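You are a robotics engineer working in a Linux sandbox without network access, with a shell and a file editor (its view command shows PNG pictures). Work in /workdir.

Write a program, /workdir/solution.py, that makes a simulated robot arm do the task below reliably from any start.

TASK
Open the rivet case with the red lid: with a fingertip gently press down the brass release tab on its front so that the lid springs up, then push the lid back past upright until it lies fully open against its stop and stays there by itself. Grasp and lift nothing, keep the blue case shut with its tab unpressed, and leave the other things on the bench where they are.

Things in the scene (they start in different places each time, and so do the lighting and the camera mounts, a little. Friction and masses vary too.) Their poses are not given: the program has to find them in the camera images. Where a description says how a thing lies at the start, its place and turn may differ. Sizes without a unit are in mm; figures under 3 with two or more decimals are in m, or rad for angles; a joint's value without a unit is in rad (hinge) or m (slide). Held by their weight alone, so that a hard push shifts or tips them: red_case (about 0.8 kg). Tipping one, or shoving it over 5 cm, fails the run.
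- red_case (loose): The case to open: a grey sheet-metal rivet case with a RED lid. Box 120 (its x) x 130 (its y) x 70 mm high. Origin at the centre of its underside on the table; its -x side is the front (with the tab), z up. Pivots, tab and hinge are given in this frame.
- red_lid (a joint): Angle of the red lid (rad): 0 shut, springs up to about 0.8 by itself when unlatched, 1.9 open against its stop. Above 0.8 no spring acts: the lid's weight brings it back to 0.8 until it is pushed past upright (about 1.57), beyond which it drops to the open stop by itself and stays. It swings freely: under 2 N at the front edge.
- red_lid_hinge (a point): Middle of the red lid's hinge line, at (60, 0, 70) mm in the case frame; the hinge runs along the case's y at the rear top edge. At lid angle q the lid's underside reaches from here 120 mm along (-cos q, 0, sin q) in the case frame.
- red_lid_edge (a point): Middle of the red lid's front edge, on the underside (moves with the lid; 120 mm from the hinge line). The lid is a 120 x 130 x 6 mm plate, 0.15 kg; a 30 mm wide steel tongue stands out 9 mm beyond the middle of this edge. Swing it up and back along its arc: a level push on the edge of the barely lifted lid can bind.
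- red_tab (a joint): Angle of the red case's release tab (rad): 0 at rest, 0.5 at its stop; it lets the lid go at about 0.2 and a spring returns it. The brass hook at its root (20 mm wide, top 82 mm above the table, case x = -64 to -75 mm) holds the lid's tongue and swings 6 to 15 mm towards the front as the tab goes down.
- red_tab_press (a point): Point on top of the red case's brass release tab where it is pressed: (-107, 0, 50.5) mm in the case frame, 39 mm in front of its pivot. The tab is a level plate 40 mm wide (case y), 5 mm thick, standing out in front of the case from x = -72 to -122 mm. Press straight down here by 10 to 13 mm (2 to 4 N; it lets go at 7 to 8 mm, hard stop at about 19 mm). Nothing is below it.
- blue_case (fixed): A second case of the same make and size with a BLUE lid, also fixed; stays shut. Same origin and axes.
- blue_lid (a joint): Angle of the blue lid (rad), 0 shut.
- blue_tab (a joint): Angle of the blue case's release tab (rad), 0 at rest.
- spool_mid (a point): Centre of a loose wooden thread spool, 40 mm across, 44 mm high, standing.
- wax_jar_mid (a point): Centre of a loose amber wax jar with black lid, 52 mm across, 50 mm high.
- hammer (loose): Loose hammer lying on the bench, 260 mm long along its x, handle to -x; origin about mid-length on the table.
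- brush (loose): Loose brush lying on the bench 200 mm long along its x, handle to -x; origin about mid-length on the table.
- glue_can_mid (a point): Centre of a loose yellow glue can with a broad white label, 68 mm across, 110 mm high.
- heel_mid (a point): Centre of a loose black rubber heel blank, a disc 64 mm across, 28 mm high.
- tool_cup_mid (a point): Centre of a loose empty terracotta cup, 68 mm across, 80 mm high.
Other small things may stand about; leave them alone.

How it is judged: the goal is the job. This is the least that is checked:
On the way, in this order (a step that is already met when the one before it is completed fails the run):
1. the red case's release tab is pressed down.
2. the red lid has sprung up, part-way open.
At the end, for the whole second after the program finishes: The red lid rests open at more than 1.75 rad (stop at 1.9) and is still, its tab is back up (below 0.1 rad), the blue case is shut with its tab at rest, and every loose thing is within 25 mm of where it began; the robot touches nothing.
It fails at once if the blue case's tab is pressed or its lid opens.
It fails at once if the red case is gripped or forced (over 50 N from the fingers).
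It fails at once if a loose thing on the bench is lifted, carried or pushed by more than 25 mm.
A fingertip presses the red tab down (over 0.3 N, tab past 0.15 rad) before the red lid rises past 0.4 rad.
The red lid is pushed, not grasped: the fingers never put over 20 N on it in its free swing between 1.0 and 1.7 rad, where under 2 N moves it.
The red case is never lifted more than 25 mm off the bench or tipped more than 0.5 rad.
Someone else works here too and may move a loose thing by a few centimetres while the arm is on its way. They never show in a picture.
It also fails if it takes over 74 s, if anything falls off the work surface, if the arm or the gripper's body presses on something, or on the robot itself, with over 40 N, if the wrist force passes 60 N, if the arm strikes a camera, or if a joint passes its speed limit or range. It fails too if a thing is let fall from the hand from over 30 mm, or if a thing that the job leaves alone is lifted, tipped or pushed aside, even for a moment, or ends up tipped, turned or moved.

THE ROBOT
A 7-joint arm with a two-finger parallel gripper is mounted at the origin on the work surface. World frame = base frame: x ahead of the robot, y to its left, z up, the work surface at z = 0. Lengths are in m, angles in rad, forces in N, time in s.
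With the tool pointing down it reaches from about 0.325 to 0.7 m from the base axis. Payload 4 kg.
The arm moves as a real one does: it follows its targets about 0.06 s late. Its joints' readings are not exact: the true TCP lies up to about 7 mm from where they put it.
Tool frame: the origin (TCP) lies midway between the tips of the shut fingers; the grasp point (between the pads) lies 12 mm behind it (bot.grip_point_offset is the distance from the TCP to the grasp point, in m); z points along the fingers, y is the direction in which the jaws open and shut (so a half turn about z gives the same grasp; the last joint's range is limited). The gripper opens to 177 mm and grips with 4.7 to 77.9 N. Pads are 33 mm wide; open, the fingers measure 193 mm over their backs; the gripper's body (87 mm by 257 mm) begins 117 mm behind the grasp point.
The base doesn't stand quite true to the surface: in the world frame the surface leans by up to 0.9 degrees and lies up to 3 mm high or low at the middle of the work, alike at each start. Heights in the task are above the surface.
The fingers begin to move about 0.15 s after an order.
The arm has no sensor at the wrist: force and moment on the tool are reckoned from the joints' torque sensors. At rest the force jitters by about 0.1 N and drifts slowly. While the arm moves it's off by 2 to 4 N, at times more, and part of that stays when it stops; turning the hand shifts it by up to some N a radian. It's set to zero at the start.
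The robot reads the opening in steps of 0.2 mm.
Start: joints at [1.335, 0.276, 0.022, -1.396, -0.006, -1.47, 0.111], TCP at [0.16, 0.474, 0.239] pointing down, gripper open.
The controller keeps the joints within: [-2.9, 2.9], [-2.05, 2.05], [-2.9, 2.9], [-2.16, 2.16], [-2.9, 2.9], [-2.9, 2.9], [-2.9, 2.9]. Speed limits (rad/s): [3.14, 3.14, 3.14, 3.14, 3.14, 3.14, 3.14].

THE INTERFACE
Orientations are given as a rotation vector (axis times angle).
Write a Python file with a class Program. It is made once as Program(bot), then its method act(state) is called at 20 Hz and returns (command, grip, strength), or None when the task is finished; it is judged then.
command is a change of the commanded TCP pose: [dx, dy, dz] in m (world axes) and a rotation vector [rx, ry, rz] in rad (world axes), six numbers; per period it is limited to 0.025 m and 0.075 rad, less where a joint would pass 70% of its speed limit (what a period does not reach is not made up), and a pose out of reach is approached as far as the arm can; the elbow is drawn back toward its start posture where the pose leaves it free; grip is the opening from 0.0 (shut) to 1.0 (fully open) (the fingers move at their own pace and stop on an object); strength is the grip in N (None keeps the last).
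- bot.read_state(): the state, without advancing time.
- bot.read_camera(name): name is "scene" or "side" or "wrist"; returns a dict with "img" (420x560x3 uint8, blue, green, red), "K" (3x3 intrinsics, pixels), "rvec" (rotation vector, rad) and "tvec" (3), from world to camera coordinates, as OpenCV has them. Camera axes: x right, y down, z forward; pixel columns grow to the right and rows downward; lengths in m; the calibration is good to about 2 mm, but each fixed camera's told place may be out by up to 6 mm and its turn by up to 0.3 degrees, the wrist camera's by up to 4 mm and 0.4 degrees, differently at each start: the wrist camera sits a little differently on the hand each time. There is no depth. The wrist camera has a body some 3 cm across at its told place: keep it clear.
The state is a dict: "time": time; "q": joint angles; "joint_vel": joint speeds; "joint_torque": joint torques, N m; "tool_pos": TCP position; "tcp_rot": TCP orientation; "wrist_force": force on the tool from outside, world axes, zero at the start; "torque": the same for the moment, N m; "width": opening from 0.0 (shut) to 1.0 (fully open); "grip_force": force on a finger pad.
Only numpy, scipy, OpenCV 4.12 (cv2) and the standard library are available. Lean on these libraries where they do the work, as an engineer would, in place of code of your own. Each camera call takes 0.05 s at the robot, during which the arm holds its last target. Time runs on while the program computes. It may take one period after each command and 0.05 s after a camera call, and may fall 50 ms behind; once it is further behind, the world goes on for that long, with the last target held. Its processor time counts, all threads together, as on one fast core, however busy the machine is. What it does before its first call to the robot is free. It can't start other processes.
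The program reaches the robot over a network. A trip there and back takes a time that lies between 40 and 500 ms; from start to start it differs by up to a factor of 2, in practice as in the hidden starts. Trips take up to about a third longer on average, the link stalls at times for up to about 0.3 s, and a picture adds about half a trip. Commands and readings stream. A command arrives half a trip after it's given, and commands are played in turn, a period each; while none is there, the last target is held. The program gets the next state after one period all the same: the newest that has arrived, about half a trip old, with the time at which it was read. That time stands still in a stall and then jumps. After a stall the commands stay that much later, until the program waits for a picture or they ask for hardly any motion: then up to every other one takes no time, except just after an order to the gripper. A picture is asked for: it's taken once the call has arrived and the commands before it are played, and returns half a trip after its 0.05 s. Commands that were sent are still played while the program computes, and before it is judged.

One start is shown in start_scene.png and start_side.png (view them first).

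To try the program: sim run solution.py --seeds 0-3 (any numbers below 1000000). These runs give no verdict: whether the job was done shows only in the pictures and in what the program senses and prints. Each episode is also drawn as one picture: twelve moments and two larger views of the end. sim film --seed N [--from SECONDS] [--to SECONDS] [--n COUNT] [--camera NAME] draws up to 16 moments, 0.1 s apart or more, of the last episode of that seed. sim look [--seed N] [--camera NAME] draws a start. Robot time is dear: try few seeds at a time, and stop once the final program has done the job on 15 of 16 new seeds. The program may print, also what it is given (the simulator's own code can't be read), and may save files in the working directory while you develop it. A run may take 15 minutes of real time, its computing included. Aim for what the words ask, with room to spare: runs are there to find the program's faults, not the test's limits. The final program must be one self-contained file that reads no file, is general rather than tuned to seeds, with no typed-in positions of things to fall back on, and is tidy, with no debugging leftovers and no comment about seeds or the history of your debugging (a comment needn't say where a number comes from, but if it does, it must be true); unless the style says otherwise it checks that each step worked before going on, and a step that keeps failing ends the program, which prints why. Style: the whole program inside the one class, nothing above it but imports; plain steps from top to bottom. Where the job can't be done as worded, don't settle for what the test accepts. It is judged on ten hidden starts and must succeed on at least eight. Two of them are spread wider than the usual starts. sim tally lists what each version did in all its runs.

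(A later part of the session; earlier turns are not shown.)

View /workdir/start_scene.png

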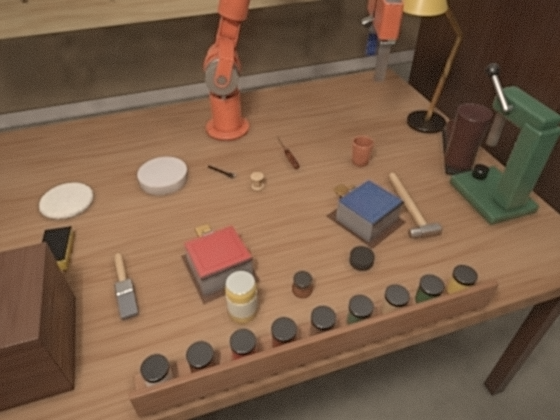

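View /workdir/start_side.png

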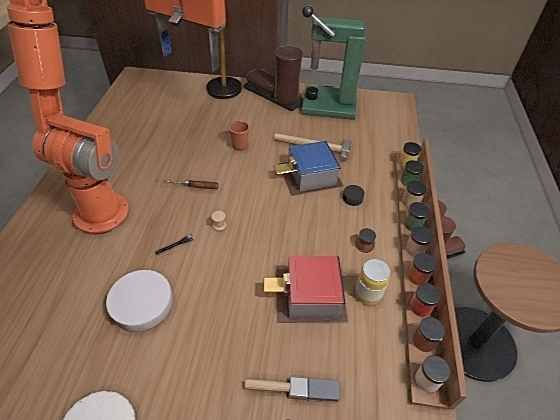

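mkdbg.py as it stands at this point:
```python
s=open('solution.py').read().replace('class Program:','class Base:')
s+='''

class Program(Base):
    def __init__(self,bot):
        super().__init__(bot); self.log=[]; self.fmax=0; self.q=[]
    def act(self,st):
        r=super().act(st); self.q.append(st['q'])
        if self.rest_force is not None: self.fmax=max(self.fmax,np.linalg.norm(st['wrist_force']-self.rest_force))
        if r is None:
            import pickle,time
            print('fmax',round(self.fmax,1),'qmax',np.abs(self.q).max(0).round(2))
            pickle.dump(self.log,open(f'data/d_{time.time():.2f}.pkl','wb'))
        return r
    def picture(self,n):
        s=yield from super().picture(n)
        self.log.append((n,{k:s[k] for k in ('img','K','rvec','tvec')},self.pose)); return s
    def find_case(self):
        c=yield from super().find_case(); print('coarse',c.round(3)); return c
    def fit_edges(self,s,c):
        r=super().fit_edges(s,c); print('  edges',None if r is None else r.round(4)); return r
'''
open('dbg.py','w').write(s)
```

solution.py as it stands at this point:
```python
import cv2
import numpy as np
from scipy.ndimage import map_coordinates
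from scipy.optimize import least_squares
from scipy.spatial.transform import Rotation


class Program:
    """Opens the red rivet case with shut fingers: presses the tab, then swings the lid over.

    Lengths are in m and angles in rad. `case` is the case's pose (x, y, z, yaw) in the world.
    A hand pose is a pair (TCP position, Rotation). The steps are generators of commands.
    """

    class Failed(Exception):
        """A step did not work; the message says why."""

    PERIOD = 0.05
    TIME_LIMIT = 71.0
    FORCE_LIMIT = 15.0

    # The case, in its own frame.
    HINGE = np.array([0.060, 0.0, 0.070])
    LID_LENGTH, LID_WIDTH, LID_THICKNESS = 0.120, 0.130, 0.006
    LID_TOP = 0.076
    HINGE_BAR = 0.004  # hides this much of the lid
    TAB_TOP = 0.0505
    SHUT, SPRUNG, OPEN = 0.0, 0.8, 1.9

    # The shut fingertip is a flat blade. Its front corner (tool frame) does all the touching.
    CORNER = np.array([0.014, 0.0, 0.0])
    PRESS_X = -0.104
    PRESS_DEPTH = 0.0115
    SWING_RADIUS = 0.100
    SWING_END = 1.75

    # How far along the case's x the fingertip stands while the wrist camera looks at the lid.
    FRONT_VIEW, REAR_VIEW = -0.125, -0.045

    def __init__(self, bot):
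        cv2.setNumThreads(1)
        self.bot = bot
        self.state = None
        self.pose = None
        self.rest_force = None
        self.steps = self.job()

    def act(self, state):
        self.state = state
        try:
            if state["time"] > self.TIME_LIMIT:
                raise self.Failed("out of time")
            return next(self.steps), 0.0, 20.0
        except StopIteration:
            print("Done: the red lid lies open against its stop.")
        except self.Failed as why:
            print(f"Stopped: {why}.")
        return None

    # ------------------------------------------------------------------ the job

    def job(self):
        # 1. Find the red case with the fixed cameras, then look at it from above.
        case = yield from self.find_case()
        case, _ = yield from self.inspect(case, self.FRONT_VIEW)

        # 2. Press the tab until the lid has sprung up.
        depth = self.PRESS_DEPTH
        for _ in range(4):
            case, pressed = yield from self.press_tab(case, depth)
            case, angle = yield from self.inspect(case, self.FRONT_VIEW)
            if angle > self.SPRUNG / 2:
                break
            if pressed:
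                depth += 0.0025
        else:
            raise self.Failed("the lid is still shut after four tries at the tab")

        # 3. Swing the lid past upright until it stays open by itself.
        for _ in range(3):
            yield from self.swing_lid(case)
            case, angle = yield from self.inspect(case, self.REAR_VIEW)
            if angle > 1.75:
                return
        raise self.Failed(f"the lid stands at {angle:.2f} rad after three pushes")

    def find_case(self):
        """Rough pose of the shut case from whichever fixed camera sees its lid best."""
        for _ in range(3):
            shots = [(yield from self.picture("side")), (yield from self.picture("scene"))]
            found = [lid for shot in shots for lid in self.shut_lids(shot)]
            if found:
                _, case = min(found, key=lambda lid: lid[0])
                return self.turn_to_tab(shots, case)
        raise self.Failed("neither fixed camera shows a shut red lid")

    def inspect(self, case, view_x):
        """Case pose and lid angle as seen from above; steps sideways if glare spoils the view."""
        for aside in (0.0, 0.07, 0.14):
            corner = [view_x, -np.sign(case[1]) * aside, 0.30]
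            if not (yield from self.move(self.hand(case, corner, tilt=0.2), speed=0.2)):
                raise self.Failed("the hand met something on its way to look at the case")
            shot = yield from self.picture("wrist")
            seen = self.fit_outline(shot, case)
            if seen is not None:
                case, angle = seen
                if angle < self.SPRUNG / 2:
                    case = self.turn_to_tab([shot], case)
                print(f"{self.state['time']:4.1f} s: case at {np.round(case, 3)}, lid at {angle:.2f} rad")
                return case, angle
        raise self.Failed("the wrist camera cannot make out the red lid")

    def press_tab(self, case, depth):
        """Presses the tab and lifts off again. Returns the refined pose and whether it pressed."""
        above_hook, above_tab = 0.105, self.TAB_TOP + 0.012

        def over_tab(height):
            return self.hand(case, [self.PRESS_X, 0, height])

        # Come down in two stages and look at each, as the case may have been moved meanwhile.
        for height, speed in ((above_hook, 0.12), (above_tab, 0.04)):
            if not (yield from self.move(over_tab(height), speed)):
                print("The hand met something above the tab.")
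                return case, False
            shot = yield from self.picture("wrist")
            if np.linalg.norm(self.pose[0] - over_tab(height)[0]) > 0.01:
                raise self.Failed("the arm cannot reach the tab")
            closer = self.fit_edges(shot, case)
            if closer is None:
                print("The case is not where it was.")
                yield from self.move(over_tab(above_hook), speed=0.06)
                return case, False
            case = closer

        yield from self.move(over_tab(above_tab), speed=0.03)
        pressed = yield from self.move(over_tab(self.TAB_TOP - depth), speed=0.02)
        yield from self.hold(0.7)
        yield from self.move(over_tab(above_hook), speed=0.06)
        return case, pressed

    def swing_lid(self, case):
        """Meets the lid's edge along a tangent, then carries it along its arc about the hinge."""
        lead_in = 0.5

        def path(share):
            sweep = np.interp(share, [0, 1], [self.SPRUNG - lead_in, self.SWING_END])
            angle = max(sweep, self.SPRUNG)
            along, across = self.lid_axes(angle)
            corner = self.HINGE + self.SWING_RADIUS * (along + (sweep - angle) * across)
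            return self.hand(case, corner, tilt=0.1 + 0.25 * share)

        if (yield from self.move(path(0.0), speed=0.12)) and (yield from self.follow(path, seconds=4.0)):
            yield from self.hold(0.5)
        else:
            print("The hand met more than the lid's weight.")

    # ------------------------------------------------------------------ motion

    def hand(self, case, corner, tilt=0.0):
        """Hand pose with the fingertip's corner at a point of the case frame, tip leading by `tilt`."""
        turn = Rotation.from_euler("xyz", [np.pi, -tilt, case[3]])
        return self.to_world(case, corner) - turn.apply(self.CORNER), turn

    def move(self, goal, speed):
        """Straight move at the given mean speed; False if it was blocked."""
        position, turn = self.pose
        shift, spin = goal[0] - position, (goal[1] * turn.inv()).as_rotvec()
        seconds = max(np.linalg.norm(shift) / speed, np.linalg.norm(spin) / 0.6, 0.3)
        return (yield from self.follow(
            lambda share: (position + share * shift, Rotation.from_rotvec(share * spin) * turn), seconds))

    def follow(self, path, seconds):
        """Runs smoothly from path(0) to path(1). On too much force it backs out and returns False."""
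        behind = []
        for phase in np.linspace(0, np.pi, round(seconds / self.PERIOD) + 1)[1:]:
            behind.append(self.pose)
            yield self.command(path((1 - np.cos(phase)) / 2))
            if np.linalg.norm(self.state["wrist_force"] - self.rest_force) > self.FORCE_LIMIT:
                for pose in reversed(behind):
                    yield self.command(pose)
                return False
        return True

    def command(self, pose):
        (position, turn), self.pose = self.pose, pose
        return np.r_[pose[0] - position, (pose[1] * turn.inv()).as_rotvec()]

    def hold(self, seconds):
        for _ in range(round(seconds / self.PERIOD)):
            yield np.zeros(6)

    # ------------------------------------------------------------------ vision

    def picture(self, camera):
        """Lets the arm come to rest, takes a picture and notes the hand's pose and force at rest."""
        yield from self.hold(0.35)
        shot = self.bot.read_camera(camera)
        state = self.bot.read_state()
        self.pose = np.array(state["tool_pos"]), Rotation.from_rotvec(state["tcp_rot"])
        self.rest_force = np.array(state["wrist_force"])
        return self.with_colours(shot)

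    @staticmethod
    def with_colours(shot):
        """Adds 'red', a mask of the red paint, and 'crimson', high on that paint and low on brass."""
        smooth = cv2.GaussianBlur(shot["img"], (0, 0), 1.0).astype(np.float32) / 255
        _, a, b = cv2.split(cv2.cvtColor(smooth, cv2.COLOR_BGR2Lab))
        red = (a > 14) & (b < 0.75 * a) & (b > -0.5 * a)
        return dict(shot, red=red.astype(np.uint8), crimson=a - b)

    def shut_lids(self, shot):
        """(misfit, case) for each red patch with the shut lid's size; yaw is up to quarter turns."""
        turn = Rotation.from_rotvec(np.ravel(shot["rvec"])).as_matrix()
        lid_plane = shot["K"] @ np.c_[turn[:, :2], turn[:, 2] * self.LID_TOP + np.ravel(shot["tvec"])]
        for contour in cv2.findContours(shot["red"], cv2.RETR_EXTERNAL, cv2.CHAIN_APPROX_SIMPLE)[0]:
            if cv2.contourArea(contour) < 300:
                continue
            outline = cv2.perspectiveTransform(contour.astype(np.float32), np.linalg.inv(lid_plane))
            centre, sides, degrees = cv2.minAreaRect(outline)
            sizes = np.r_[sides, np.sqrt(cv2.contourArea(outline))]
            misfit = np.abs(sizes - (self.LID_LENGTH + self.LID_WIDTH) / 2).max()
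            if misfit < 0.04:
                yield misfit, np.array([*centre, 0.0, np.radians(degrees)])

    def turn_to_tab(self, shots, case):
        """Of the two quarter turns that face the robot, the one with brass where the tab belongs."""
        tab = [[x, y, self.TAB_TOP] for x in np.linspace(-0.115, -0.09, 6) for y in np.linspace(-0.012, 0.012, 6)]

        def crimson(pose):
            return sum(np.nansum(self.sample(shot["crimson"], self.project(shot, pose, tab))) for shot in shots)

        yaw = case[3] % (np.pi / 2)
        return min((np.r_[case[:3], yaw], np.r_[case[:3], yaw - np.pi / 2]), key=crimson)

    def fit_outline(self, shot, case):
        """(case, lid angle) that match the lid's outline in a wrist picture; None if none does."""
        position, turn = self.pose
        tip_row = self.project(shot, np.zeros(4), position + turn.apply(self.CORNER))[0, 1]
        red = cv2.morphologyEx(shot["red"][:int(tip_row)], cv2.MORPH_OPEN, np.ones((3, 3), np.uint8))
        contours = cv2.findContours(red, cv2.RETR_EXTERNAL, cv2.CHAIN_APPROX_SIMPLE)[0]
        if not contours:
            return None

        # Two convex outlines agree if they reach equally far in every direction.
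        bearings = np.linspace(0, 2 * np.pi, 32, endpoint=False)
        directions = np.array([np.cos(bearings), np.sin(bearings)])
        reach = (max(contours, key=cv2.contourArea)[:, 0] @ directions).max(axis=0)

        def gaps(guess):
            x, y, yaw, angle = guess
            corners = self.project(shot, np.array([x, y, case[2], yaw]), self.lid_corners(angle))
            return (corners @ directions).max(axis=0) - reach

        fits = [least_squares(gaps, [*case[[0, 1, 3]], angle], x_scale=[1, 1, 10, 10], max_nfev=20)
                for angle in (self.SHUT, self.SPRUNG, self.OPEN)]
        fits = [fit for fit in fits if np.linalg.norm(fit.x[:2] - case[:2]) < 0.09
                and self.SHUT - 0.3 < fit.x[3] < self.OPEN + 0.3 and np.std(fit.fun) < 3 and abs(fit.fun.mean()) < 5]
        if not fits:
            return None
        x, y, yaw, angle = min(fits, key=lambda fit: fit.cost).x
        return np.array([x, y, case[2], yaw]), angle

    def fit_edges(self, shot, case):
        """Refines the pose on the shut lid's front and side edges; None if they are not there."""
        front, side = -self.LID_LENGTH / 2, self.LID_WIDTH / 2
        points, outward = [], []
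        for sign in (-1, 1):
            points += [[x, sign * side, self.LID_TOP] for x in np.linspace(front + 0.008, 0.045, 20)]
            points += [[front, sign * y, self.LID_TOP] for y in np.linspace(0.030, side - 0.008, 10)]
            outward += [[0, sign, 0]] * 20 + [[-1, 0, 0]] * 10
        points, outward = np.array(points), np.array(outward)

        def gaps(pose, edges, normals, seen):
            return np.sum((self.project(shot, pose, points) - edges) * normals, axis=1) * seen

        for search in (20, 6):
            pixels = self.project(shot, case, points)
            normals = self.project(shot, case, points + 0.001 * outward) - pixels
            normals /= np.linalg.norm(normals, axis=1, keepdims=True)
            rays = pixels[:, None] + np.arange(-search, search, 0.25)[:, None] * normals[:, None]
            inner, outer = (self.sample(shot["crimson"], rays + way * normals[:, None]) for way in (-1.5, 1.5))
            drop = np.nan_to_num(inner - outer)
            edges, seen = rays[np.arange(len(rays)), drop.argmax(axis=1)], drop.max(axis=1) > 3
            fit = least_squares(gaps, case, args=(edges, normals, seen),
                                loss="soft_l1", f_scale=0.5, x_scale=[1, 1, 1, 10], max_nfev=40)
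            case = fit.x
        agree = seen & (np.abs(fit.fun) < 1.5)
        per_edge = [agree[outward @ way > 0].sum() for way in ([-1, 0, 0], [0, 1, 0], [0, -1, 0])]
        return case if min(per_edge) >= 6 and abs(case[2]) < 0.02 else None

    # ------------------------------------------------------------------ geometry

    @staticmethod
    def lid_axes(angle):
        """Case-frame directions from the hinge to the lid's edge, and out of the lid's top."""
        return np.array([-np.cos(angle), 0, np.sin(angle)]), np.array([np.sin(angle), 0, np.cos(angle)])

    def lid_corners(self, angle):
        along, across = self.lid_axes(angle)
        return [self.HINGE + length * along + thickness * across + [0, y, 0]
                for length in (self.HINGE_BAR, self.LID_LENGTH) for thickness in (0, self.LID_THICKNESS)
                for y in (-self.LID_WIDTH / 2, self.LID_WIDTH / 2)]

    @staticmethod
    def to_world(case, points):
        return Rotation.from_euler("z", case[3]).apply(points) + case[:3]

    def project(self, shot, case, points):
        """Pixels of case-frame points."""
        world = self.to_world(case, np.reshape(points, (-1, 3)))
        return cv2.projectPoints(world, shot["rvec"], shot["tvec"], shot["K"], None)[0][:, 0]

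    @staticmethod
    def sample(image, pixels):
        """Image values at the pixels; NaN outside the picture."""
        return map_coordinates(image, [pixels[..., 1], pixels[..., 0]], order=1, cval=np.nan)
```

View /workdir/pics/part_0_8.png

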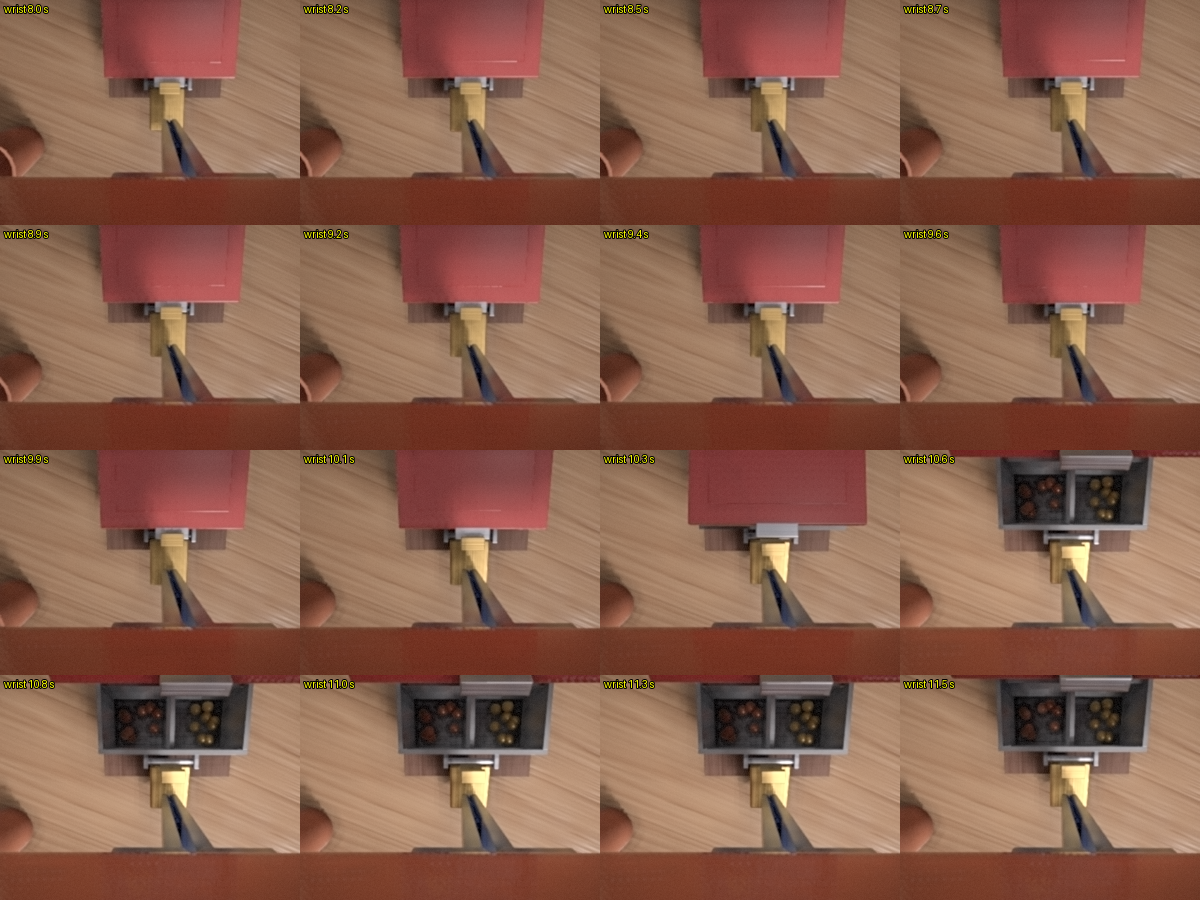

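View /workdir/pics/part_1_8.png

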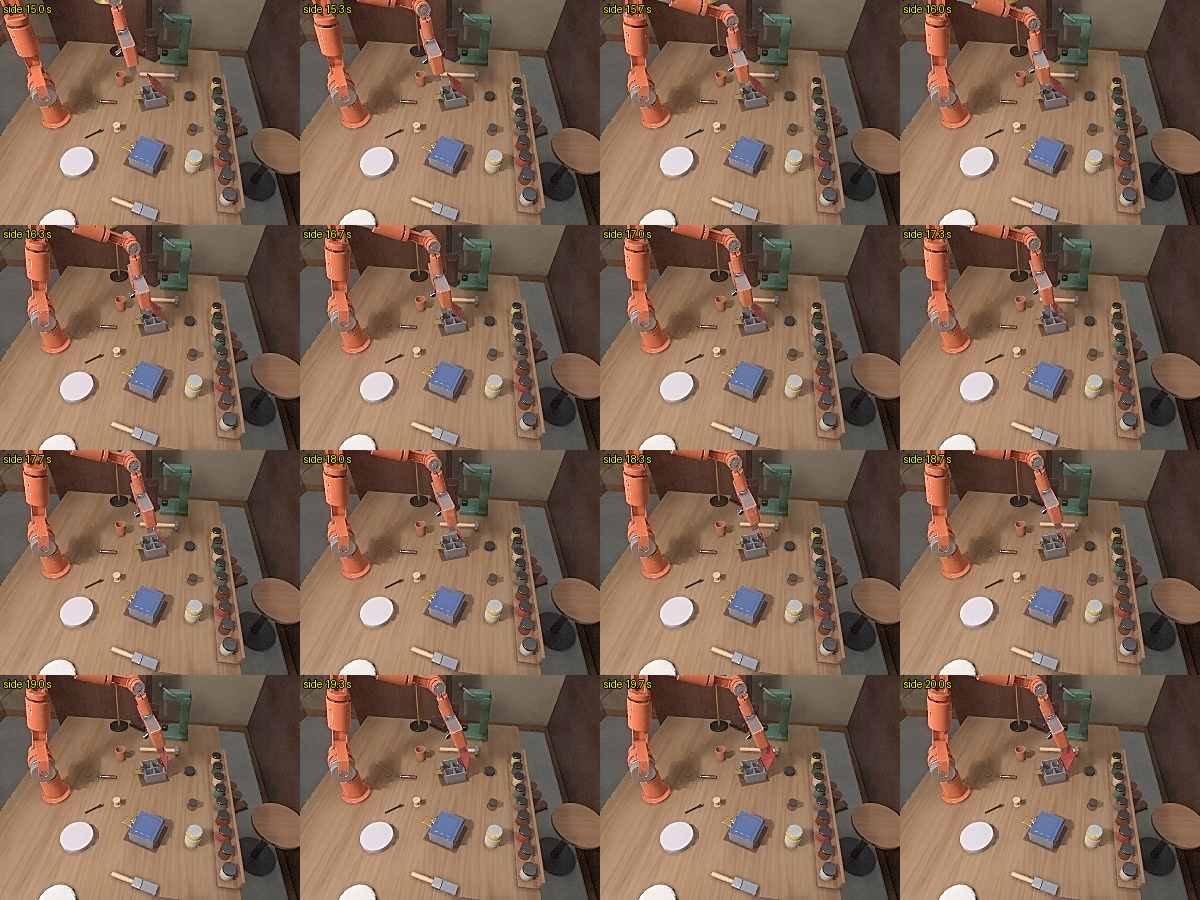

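```bash
cd /workdir; python3 - <<'E'
s=open('solution.py').read()
s=s.replace("FRONT_VIEW, REAR_VIEW = -0.125, -0.045","FRONT_VIEW, REAR_VIEW = -0.115, -0.045")
s=s.replace('''steps sideways if glare spoils the view."""
        for aside in (0.0, 0.07, 0.14):
            corner = [view_x, -np.sign(case[1]) * aside, 0.30]
''','''tries other viewpoints if the view is poor."""
        for aside, height in ((0.0, 0.32), (0.08, 0.38), (0.16, 0.38)):
            corner = [view_x, -np.sign(case[1]) * aside, height]
''')
s=s.replace('''            return None

        # Two convex''','''            return None
        outline = max(contours, key=cv2.contourArea)[:, 0]
        if outline.min() == 0 or np.any(outline.max(axis=0) + 1 == red.shape[::-1]):
            return None  # cut off by the picture's border or by the hand

        # Two convex''')
s=s.replace("reach = (max(contours, key=cv2.contourArea)[:, 0] @ directions).max(axis=0)","reach = (outline @ directions).max(axis=0)")
s=s.replace('''        fits = [fit for fit in fits if np.linalg.norm(fit.x[:2] - case[:2]) < 0.09
                and self.SHUT - 0.3 < fit.x[3] < self.OPEN + 0.3 and np.std(fit.fun) < 3 and abs(fit.fun.mean()) < 5]
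''','''        fits = [fit for fit in fits
                if np.linalg.norm(fit.x[:2] - case[:2]) < 0.09
                and self.SHUT - 0.3 < fit.x[3] < self.OPEN + 0.3
                and np.std(fit.fun) < 3 and abs(fit.fun.mean()) < 5]
''')
open('solution.py','w').write(s)
E
python3 mkdbg.py; sed 's/^class Program(Base)/class Dbg(Base)/' dbg.py > fault.py; cat >> fault.py <<'E'

class Program(Dbg):
    n=0; m=0
    def find_case(self):
        c=yield from super().find_case()
        return c+[-0.055,0.02,0,0.15]
    def press_tab(self,case,depth):
        self.n+=1
        if self.n==1: case=case+[0.02,-0.025,0,0]
        if self.n==2: depth=0.003
        return (yield from super().press_tab(case,depth))
    def swing_lid(self,case):
        self.m+=1; self.SWING_END=1.25 if self.m==1 else 1.75
        yield from super().swing_lid(case)
E
sim run fault.py --seeds 10-11
```

```text
seed 10: ran (46.43 s, 0.08 s of it while the program computed)
  peaks (forces smoothed over 0.04 s; joint_speed as a share of its limit): {'wrist_N': 3.84, 'joint_speed': 0.33}
  printed:
    coarse [ 0.575  0.123  0.    -0.193]
     4.1 s: case at [ 0.581  0.129  0.    -0.155], lid at -0.10 rad
      edges None
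    The case is not where it was.
     9.2 s: case at [ 0.581  0.127  0.    -0.166], lid at -0.07 rad
      edges [ 0.5778  0.1264 -0.0051 -0.162 ]
      edges [ 0.5777  0.1261 -0.005  -0.1568]
    18.6 s: case at [ 0.582  0.128 -0.005 -0.147], lid at -0.02 rad
      edges [ 0.5779  0.1263 -0.0051 -0.1642]
      edges [ 0.5778  0.1259 -0.005  -0.162 ]
    28.4 s: case at [ 0.578  0.128 -0.005 -0.171], lid at 0.82 rad
    36.4 s: case at [ 0.579  0.127 -0.005 -0.147], lid at 0.81 rad
    44.5 s: case at [ 0.581  0.128 -0.005 -0.165], lid at 1.86 rad
    Done: the red lid lies open against its stop.
    fmax 5.4 qmax [1.34 0.42 0.32 1.79 0.2  1.47 0.7 ]
seed 11: ran (49.13 s, 0.14 s of it while the program computed)
  peaks (forces smoothed over 0.04 s; joint_speed as a share of its limit): {'wrist_N': 4.64, 'joint_speed': 0.3}
  printed:
    coarse [ 0.583  0.104  0.    -0.735]
     5.2 s: case at [ 0.582  0.116  0.    -0.74 ], lid at -0.08 rad
      edges None
    The case is not where it was.
    10.6 s: case at [ 0.582  0.117  0.    -0.751], lid at -0.06 rad
      edges [ 0.5808  0.1176 -0.0045 -0.7489]
      edges [ 0.5807  0.1177 -0.0046 -0.7467]
    20.3 s: case at [ 0.582  0.117 -0.005 -0.719], lid at -0.03 rad
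      edges [ 0.58    0.1176 -0.0046 -0.728 ]
      edges [ 0.58    0.1174 -0.0046 -0.7336]
    30.6 s: case at [ 0.578  0.12  -0.005 -0.697], lid at 0.83 rad
    38.8 s: case at [ 0.58   0.118 -0.005 -0.712], lid at 0.81 rad
    47.0 s: case at [ 0.581  0.117 -0.005 -0.7  ], lid at 1.85 rad
    Done: the red lid lies open against its stop.
    fmax 7.3 qmax [1.33 0.5  0.3  1.66 0.32 1.58 1.39]
seed 10 drawn, picture: /workdir/pics/film_14_10.png
seed 11 drawn, picture: /workdir/pics/film_14_11.png
2 run
```

```bash
cd /workdir; sim film --seed 11 --from 0 --to 49 --n 2 --camera side; python3 - <<'E'
import cv2,numpy as np,pickle,glob
from solution import *
L=pickle.load(open(sorted(glob.glob('data/d_*'))[-1],'rb'))
P=Program(None); case=np.array([0.5807,0.1177,-0.0046,-0.7467]); out=[]
for n,c,p in L:
    if n!='wrist': continue
    g=np.array([[x,y,0.06] for x in np.arange(.1,-.14,-.0008) for y in np.arange(.1,-.1,-.0008)])
    uv=P.project(c,case,g).reshape(300,250,2).astype(np.float32)
    im=cv2.remap(c['img'],uv[...,0],uv[...,1],cv2.INTER_LINEAR); im[:,125]=(0,255,0); im[:,44]=(0,255,0);out.append(im)
print(len(out))
out+= [out[0]*0]*(12-len(out))
cv2.imwrite('m.png',np.vstack([np.hstack(out[:6]),np.hstack(out[6:12])]))
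E
```

View /workdir/m.png

View /workdir/pics/film_14_11.png

```text
picture: /workdir/pics/part_2_11.png
11
```

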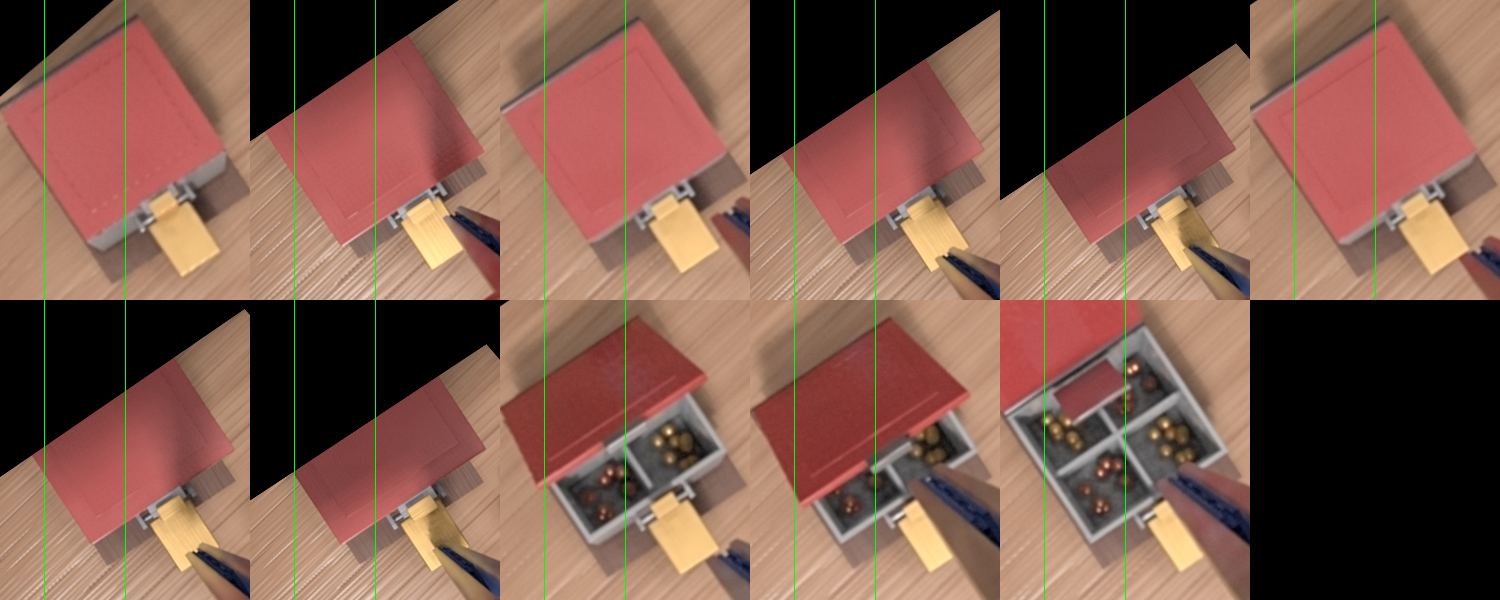

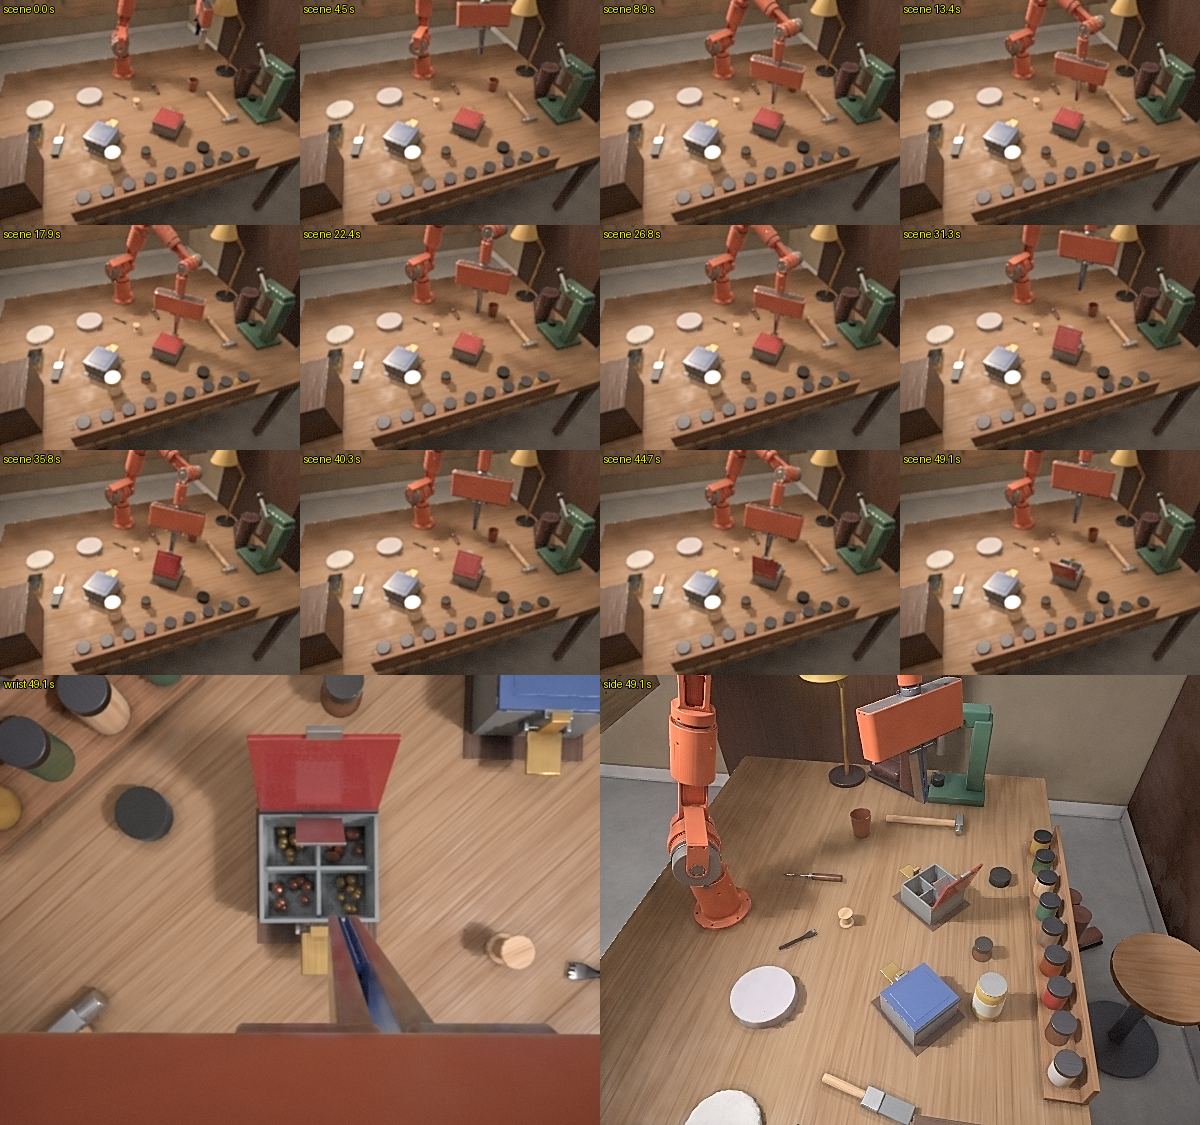

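```bash
cd /workdir; python3 - <<'E'
import cv2,numpy as np,pickle,glob
from solution import *
L=pickle.load(open(sorted(glob.glob('data/d_*'))[-2],'rb'))
P=Program(None); case=np.array([0.5807,0.1177,-0.0046,-0.7467]); out=[]
g=np.array([[x,y,0.07] for x in np.arange(.1,-.14,-.0008) for y in np.arange(.1,-.1,-.0008)])
for n,c,p in L:
    if n!='wrist': continue
    uv=P.project(c,case,g).reshape(300,250,2).astype(np.float32)
    im=cv2.remap(c['img'],uv[...,0],uv[...,1],cv2.INTER_LINEAR); im[200]=(0,255,0); im[:,44]=(0,255,0);out.append(im)
out+= [out[0]*0]*(12-len(out))
cv2.imwrite('m.png',np.vstack([np.hstack(out[:6]),np.hstack(out[6:12])]))
E
```

View /workdir/m.png

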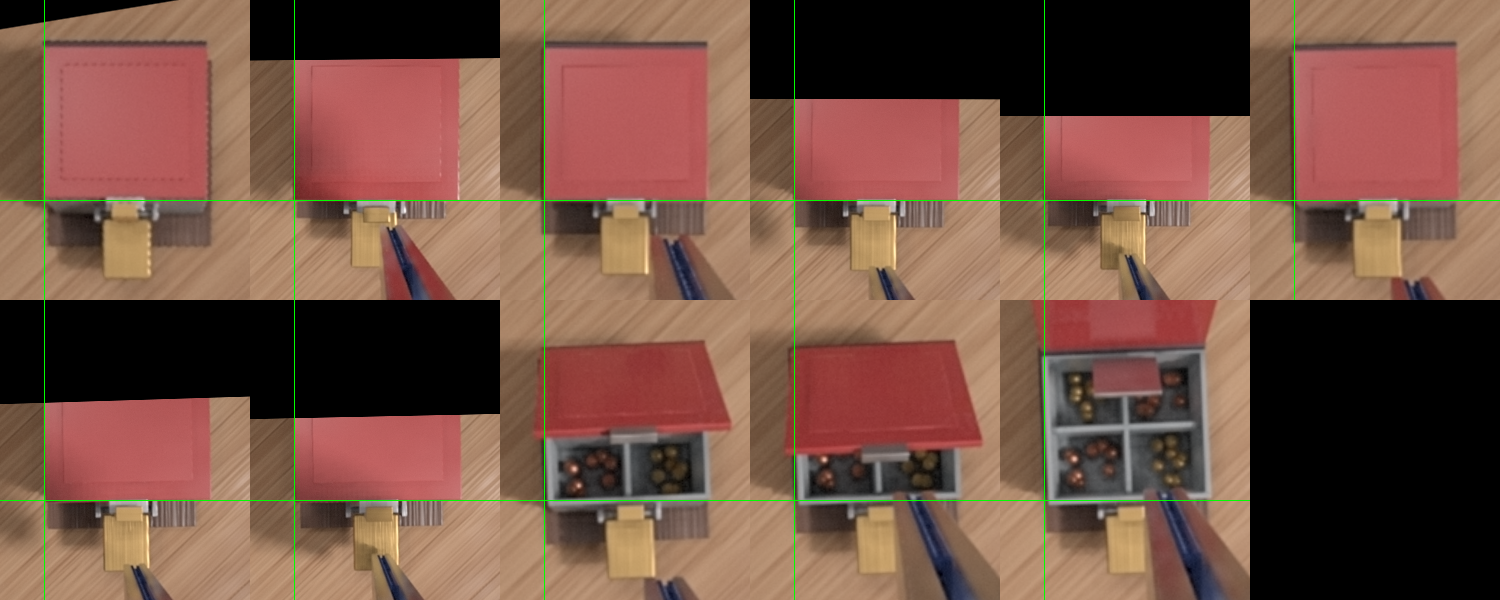

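```bash
cd /workdir; cat > t5.py <<'E'
import cv2,numpy as np,pickle,glob
from solution import *
np.set_printoptions(precision=3,suppress=True)
P=Program(None)
def glare(c,k):
    im=c['img'].astype(float); v,u=np.mgrid[:420,:560]
    im+= (k*np.exp(-((u-330)**2+(v-70)**2)/2/110**2))[...,None]
    return dict(c,img=np.clip(im,0,255).astype(np.uint8))
for f in sorted(glob.glob('data/d_*')):
    L=pickle.load(open(f,'rb'))
    S=[P.with_colours(c) for n,c,p in L[:2]]
    found=[l for s in S for l in P.shut_lids(s)]
    case=P.turn_to_tab(S,min(found,key=lambda l:l[0])[1])
    tab = [[x, y, P.TAB_TOP] for x in np.linspace(-0.115, -0.09, 6) for y in np.linspace(-0.012, 0.012, 6)]
    wrong=case.copy(); wrong[3]-=np.sign(case[3])*np.pi/2
    print(case,np.array([l[0] for l in found]),np.array([[np.mean(P.sample(s['crimson'],P.project(s,k,tab))) for k in (case,wrong)] for s in S+[P.with_colours(L[2][1])]]).ravel())
    n,c,P.pose=L[2]; s=P.with_colours(c)
    r=P.fit_outline(s,wrong); print('   wrong',r and (P.turn_to_tab([s],r[0]),round(r[1],2)))
    good=P.fit_outline(s,case)[0]
    res=[]
    for name,fn in [('g80',lambda c:glare(c,80)),('g130',lambda c:glare(c,130)),('dim',lambda c:dict(c,img=(c['img']*.55).astype(np.uint8)))]:
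        P.pose=L[2][2]; a=P.fit_outline(P.with_colours(fn(L[2][1])),case)
        b=P.fit_edges(P.with_colours(fn(L[4][1])),good)
        P.pose=L[-1][2]; d=P.fit_outline(P.with_colours(fn(L[-1][1])),good)
        res.append((name,a and round(float(a[1]),2),None if b is None else round(float(b[2]),4),d and round(float(d[1]),2)))
    print('   ',res)
E
python3 t5.py
```

```text
[ 0.638  0.055  0.    -0.113] [0.012 0.008] [-22.912  -1.982 -18.357 -11.425 -21.854  -7.638]
   wrong (array([ 0.649,  0.064,  0.   , -0.097]), np.float64(0.0))
    [('g80', -0.06, -0.0054, 1.85), ('g130', None, -0.0052, 1.8), ('dim', -0.17, -0.0053, 1.83)]
[ 0.606 -0.173  0.    -0.081] [0.009 0.006] [-38.131  -2.692 -12.206  -7.667 -24.346  -4.174]
   wrong (array([ 0.615, -0.165,  0.   , -0.093]), np.float64(0.04))
    [('g80', -0.02, -0.0026, 1.86), ('g130', None, -0.0026, 1.85), ('dim', -0.16, -0.0025, 1.83)]
[ 0.553  0.124  0.    -0.072] [0.009 0.03 ] [-19.58    4.59  -18.847  -9.954 -26.074  -4.586]
   wrong (array([ 0.553,  0.134,  0.   , -0.083]), np.float64(0.04))
    [('g80', -0.02, -0.0001, 1.85), ('g130', None, -0.0001, 1.85), ('dim', -0.13, 0.0, 1.83)]
[ 0.635 -0.153  0.    -0.135] [0.01  0.004] [-27.926  -4.012 -12.828  -9.003 -23.014  -6.186]
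   wrong None
    [('g80', -0.02, 0.0, 1.85), ('g130', -0.01, -0.0001, 1.84), ('dim', -0.13, 0.0001, 1.81)]
[0.537 0.207 0.    0.378] [0.01  0.009] [-20.703   0.925 -17.176  -5.606 -16.424  -4.486]
   wrong (array([0.521, 0.22 , 0.   , 0.409]), np.float64(0.04))
    [('g80', -0.03, -0.0023, 1.85), ('g130', None, -0.0021, 1.82), ('dim', -0.12, -0.0022, 1.84)]
[ 0.607 -0.156  0.     0.294] [0.009 0.005] [-43.65   -4.205 -15.471 -12.978 -23.855  -7.183]
   wrong (array([ 0.615, -0.158,  0.   ,  0.286]), np.float64(0.0))
    [('g80', -0.02, 0.0007, 1.85), ('g130', -0.03, 0.0003, 1.84), ('dim', -0.09, 0.0007, 1.83)]
[ 0.583  0.104  0.    -0.735] [0.008 0.006] [-21.972 -10.032 -10.845 -13.968 -22.183 -11.003]
   wrong (array([ 0.581,  0.119,  0.   , -0.731]), np.float64(-0.04))
    [('g80', -0.07, -0.0034, 1.83), ('g130', -0.08, -0.0036, 1.83), ('dim', -0.29, -0.0034, 1.82)]
[ 0.575  0.123  0.    -0.193] [0.01] [-24.848  -0.85  -27.104  -8.855 -29.87   -8.818]
   wrong (array([ 0.578,  0.131,  0.   , -0.159]), np.float64(0.01))
    [('g80', -0.09, -0.0019, 1.84), ('g130', None, 0.0031, 1.84), ('dim', 0.05, -0.0027, 1.82)]
```

```bash
cd /workdir; python3 - <<'E'
s=open('solution.py').read()
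s=s.replace('''        fits = [least_squares(gaps, [*case[[0, 1, 3]], angle], x_scale=[1, 1, 10, 10], max_nfev=20)
                for angle in (self.SHUT, self.SPRUNG, self.OPEN)]
''','''        yaw = case[3]
        starts = (yaw, self.SHUT), (yaw + np.pi / 2, self.SHUT), (yaw, self.SPRUNG), (yaw, self.OPEN)
        fits = [least_squares(gaps, [*case[:2], *start], x_scale=[1, 1, 10, 10], max_nfev=20) for start in starts]
''')
s=s.replace("self.SHUT - 0.3 < fit.x[3] < self.OPEN + 0.3","self.SHUT - 0.5 < fit.x[3] < self.OPEN + 0.3")
s=s.replace("    SHUT, SPRUNG, OPEN = 0.0, 0.8, 1.9\n","    SHUT, SPRUNG, OPEN = 0.0, 0.8, 1.9\n    SEEN_SPRUNG, SEEN_OPEN = 0.5, 1.75  # least measured lid angles that count\n")
s=s.replace("self.SPRUNG / 2","self.SEEN_SPRUNG").replace("angle > 1.75","angle > self.SEEN_OPEN")
s=s.replace('''                print(f"{self.state['time']:4.1f} s: case at {np.round(case, 3)}, lid at {angle:.2f} rad")''','''                print(f"Case at {np.round(case, 3)}, lid at {angle:.2f} rad.")''')
open('solution.py','w').write(s)
E
python3 t5.py | grep wrong; sim run solution.py --seeds 100-107
```

```text
   wrong (array([ 0.646,  0.063,  0.   , -0.112]), np.float64(0.02))
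   wrong (array([ 0.612, -0.167,  0.   , -0.082]), np.float64(0.05))
   wrong (array([ 0.55 ,  0.132,  0.   , -0.054]), np.float64(0.04))
   wrong (array([ 0.639, -0.149,  0.   , -0.089]), np.float64(0.06))
   wrong (array([0.522, 0.223, 0.   , 0.406]), np.float64(-0.03))
   wrong (array([ 0.617, -0.155,  0.   ,  0.288]), np.float64(-0.03))
   wrong (array([ 0.578,  0.119,  0.   , -0.738]), np.float64(-0.01))
   wrong (array([ 0.576,  0.13 ,  0.   , -0.156]), np.float64(0.0))
seed 100: ran (24.12 s)
  peaks (forces smoothed over 0.04 s; joint_speed as a share of its limit): {'wrist_N': 3.15, 'joint_speed': 0.26}
  printed:
    Case at [ 0.604  0.199  0.    -0.16 ], lid at -0.05 rad.
    Case at [ 0.6    0.2   -0.003 -0.16 ], lid at 0.82 rad.
    Case at [ 0.603  0.201 -0.003 -0.182], lid at 1.87 rad.
    Done: the red lid lies open against its stop.
seed 101: ran (26.05 s, 0.06 s of it while the program computed)
  peaks (forces smoothed over 0.04 s; joint_speed as a share of its limit): {'wrist_N': 5.82, 'joint_speed': 0.26}
  printed:
    Case at [ 0.602 -0.193  0.     0.026], lid at -0.01 rad.
    Case at [ 0.6   -0.192 -0.     0.01 ], lid at 0.80 rad.
    Case at [ 0.601 -0.193 -0.     0.019], lid at 1.86 rad.
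    Done: the red lid lies open against its stop.
seed 102: ran (25.52 s)
  peaks (forces smoothed over 0.04 s; joint_speed as a share of its limit): {'wrist_N': 4.26, 'joint_speed': 0.25}
  printed:
    Case at [ 0.647  0.14   0.    -0.1  ], lid at -0.05 rad.
    Case at [ 0.646  0.14  -0.005 -0.108], lid at 0.80 rad.
    Case at [ 0.647  0.137 -0.005 -0.096], lid at 1.86 rad.
    Done: the red lid lies open against its stop.
seed 103: ran (24.86 s, 0.05 s of it while the program computed)
  peaks (forces smoothed over 0.04 s; joint_speed as a share of its limit): {'wrist_N': 3.64, 'joint_speed': 0.26}
  printed:
    Case at [ 0.506 -0.076  0.     0.55 ], lid at -0.05 rad.
    Case at [ 0.502 -0.079 -0.002  0.55 ], lid at 0.84 rad.
    Case at [ 0.504 -0.076 -0.002  0.534], lid at 1.86 rad.
    Done: the red lid lies open against its stop.
seed 104: ran (25.77 s, 0.06 s of it while the program computed)
  peaks (forces smoothed over 0.04 s; joint_speed as a share of its limit): {'wrist_N': 3.55, 'joint_speed': 0.25}
  printed:
    Case at [ 0.609  0.173  0.    -0.532], lid at -0.03 rad.
    Case at [ 0.605  0.174 -0.002 -0.519], lid at 0.82 rad.
    Case at [ 0.607  0.173 -0.002 -0.53 ], lid at 1.85 rad.
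    Done: the red lid lies open against its stop.
seed 105: ran (26.27 s, 0.05 s of it while the program computed)
  peaks (forces smoothed over 0.04 s; joint_speed as a share of its limit): {'wrist_N': 3.47, 'joint_speed': 0.28}
  printed:
    Case at [ 0.528  0.121  0.    -0.274], lid at -0.01 rad.
    Case at [ 0.527  0.121 -0.002 -0.292], lid at 0.81 rad.
    Case at [ 0.531  0.119 -0.002 -0.283], lid at 1.83 rad.
    Done: the red lid lies open against its stop.
seed 106: ran (26.42 s, 0.06 s of it while the program computed)
  peaks (forces smoothed over 0.04 s; joint_speed as a share of its limit): {'wrist_N': 6.72, 'joint_speed': 0.26}
  printed:
    Case at [ 0.566 -0.196  0.     0.099], lid at 0.01 rad.
    Case at [ 0.564 -0.196  0.     0.078], lid at 0.80 rad.
    Case at [ 0.565 -0.196  0.     0.091], lid at 1.86 rad.
    Done: the red lid lies open against its stop.
seed 107: ran (25.25 s, 0.07 s of it while the program computed)
  peaks (forces smoothed over 0.04 s; joint_speed as a share of its limit): {'wrist_N': 6.97, 'joint_speed': 0.26}
  printed:
    Case at [ 0.616  0.16   0.    -0.06 ], lid at -0.03 rad.
    Case at [ 0.614  0.161 -0.004 -0.075], lid at 0.81 rad.
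    Case at [ 0.616  0.161 -0.004 -0.081], lid at 1.86 rad.
    Done: the red lid lies open against its stop.
seed 100 drawn, picture: /workdir/pics/film_22_100.png
seed 101 drawn, picture: /workdir/pics/film_22_101.png
seed 102 drawn, picture: /workdir/pics/film_22_102.png
seed 103 drawn, picture: /workdir/pics/film_22_103.png
seed 104 drawn, picture: /workdir/pics/film_22_104.png
seed 105 drawn, picture: /workdir/pics/film_22_105.png
seed 106 drawn, picture: /workdir/pics/film_22_106.png
seed 107 drawn, picture: /workdir/pics/film_22_107.png
8 run
```

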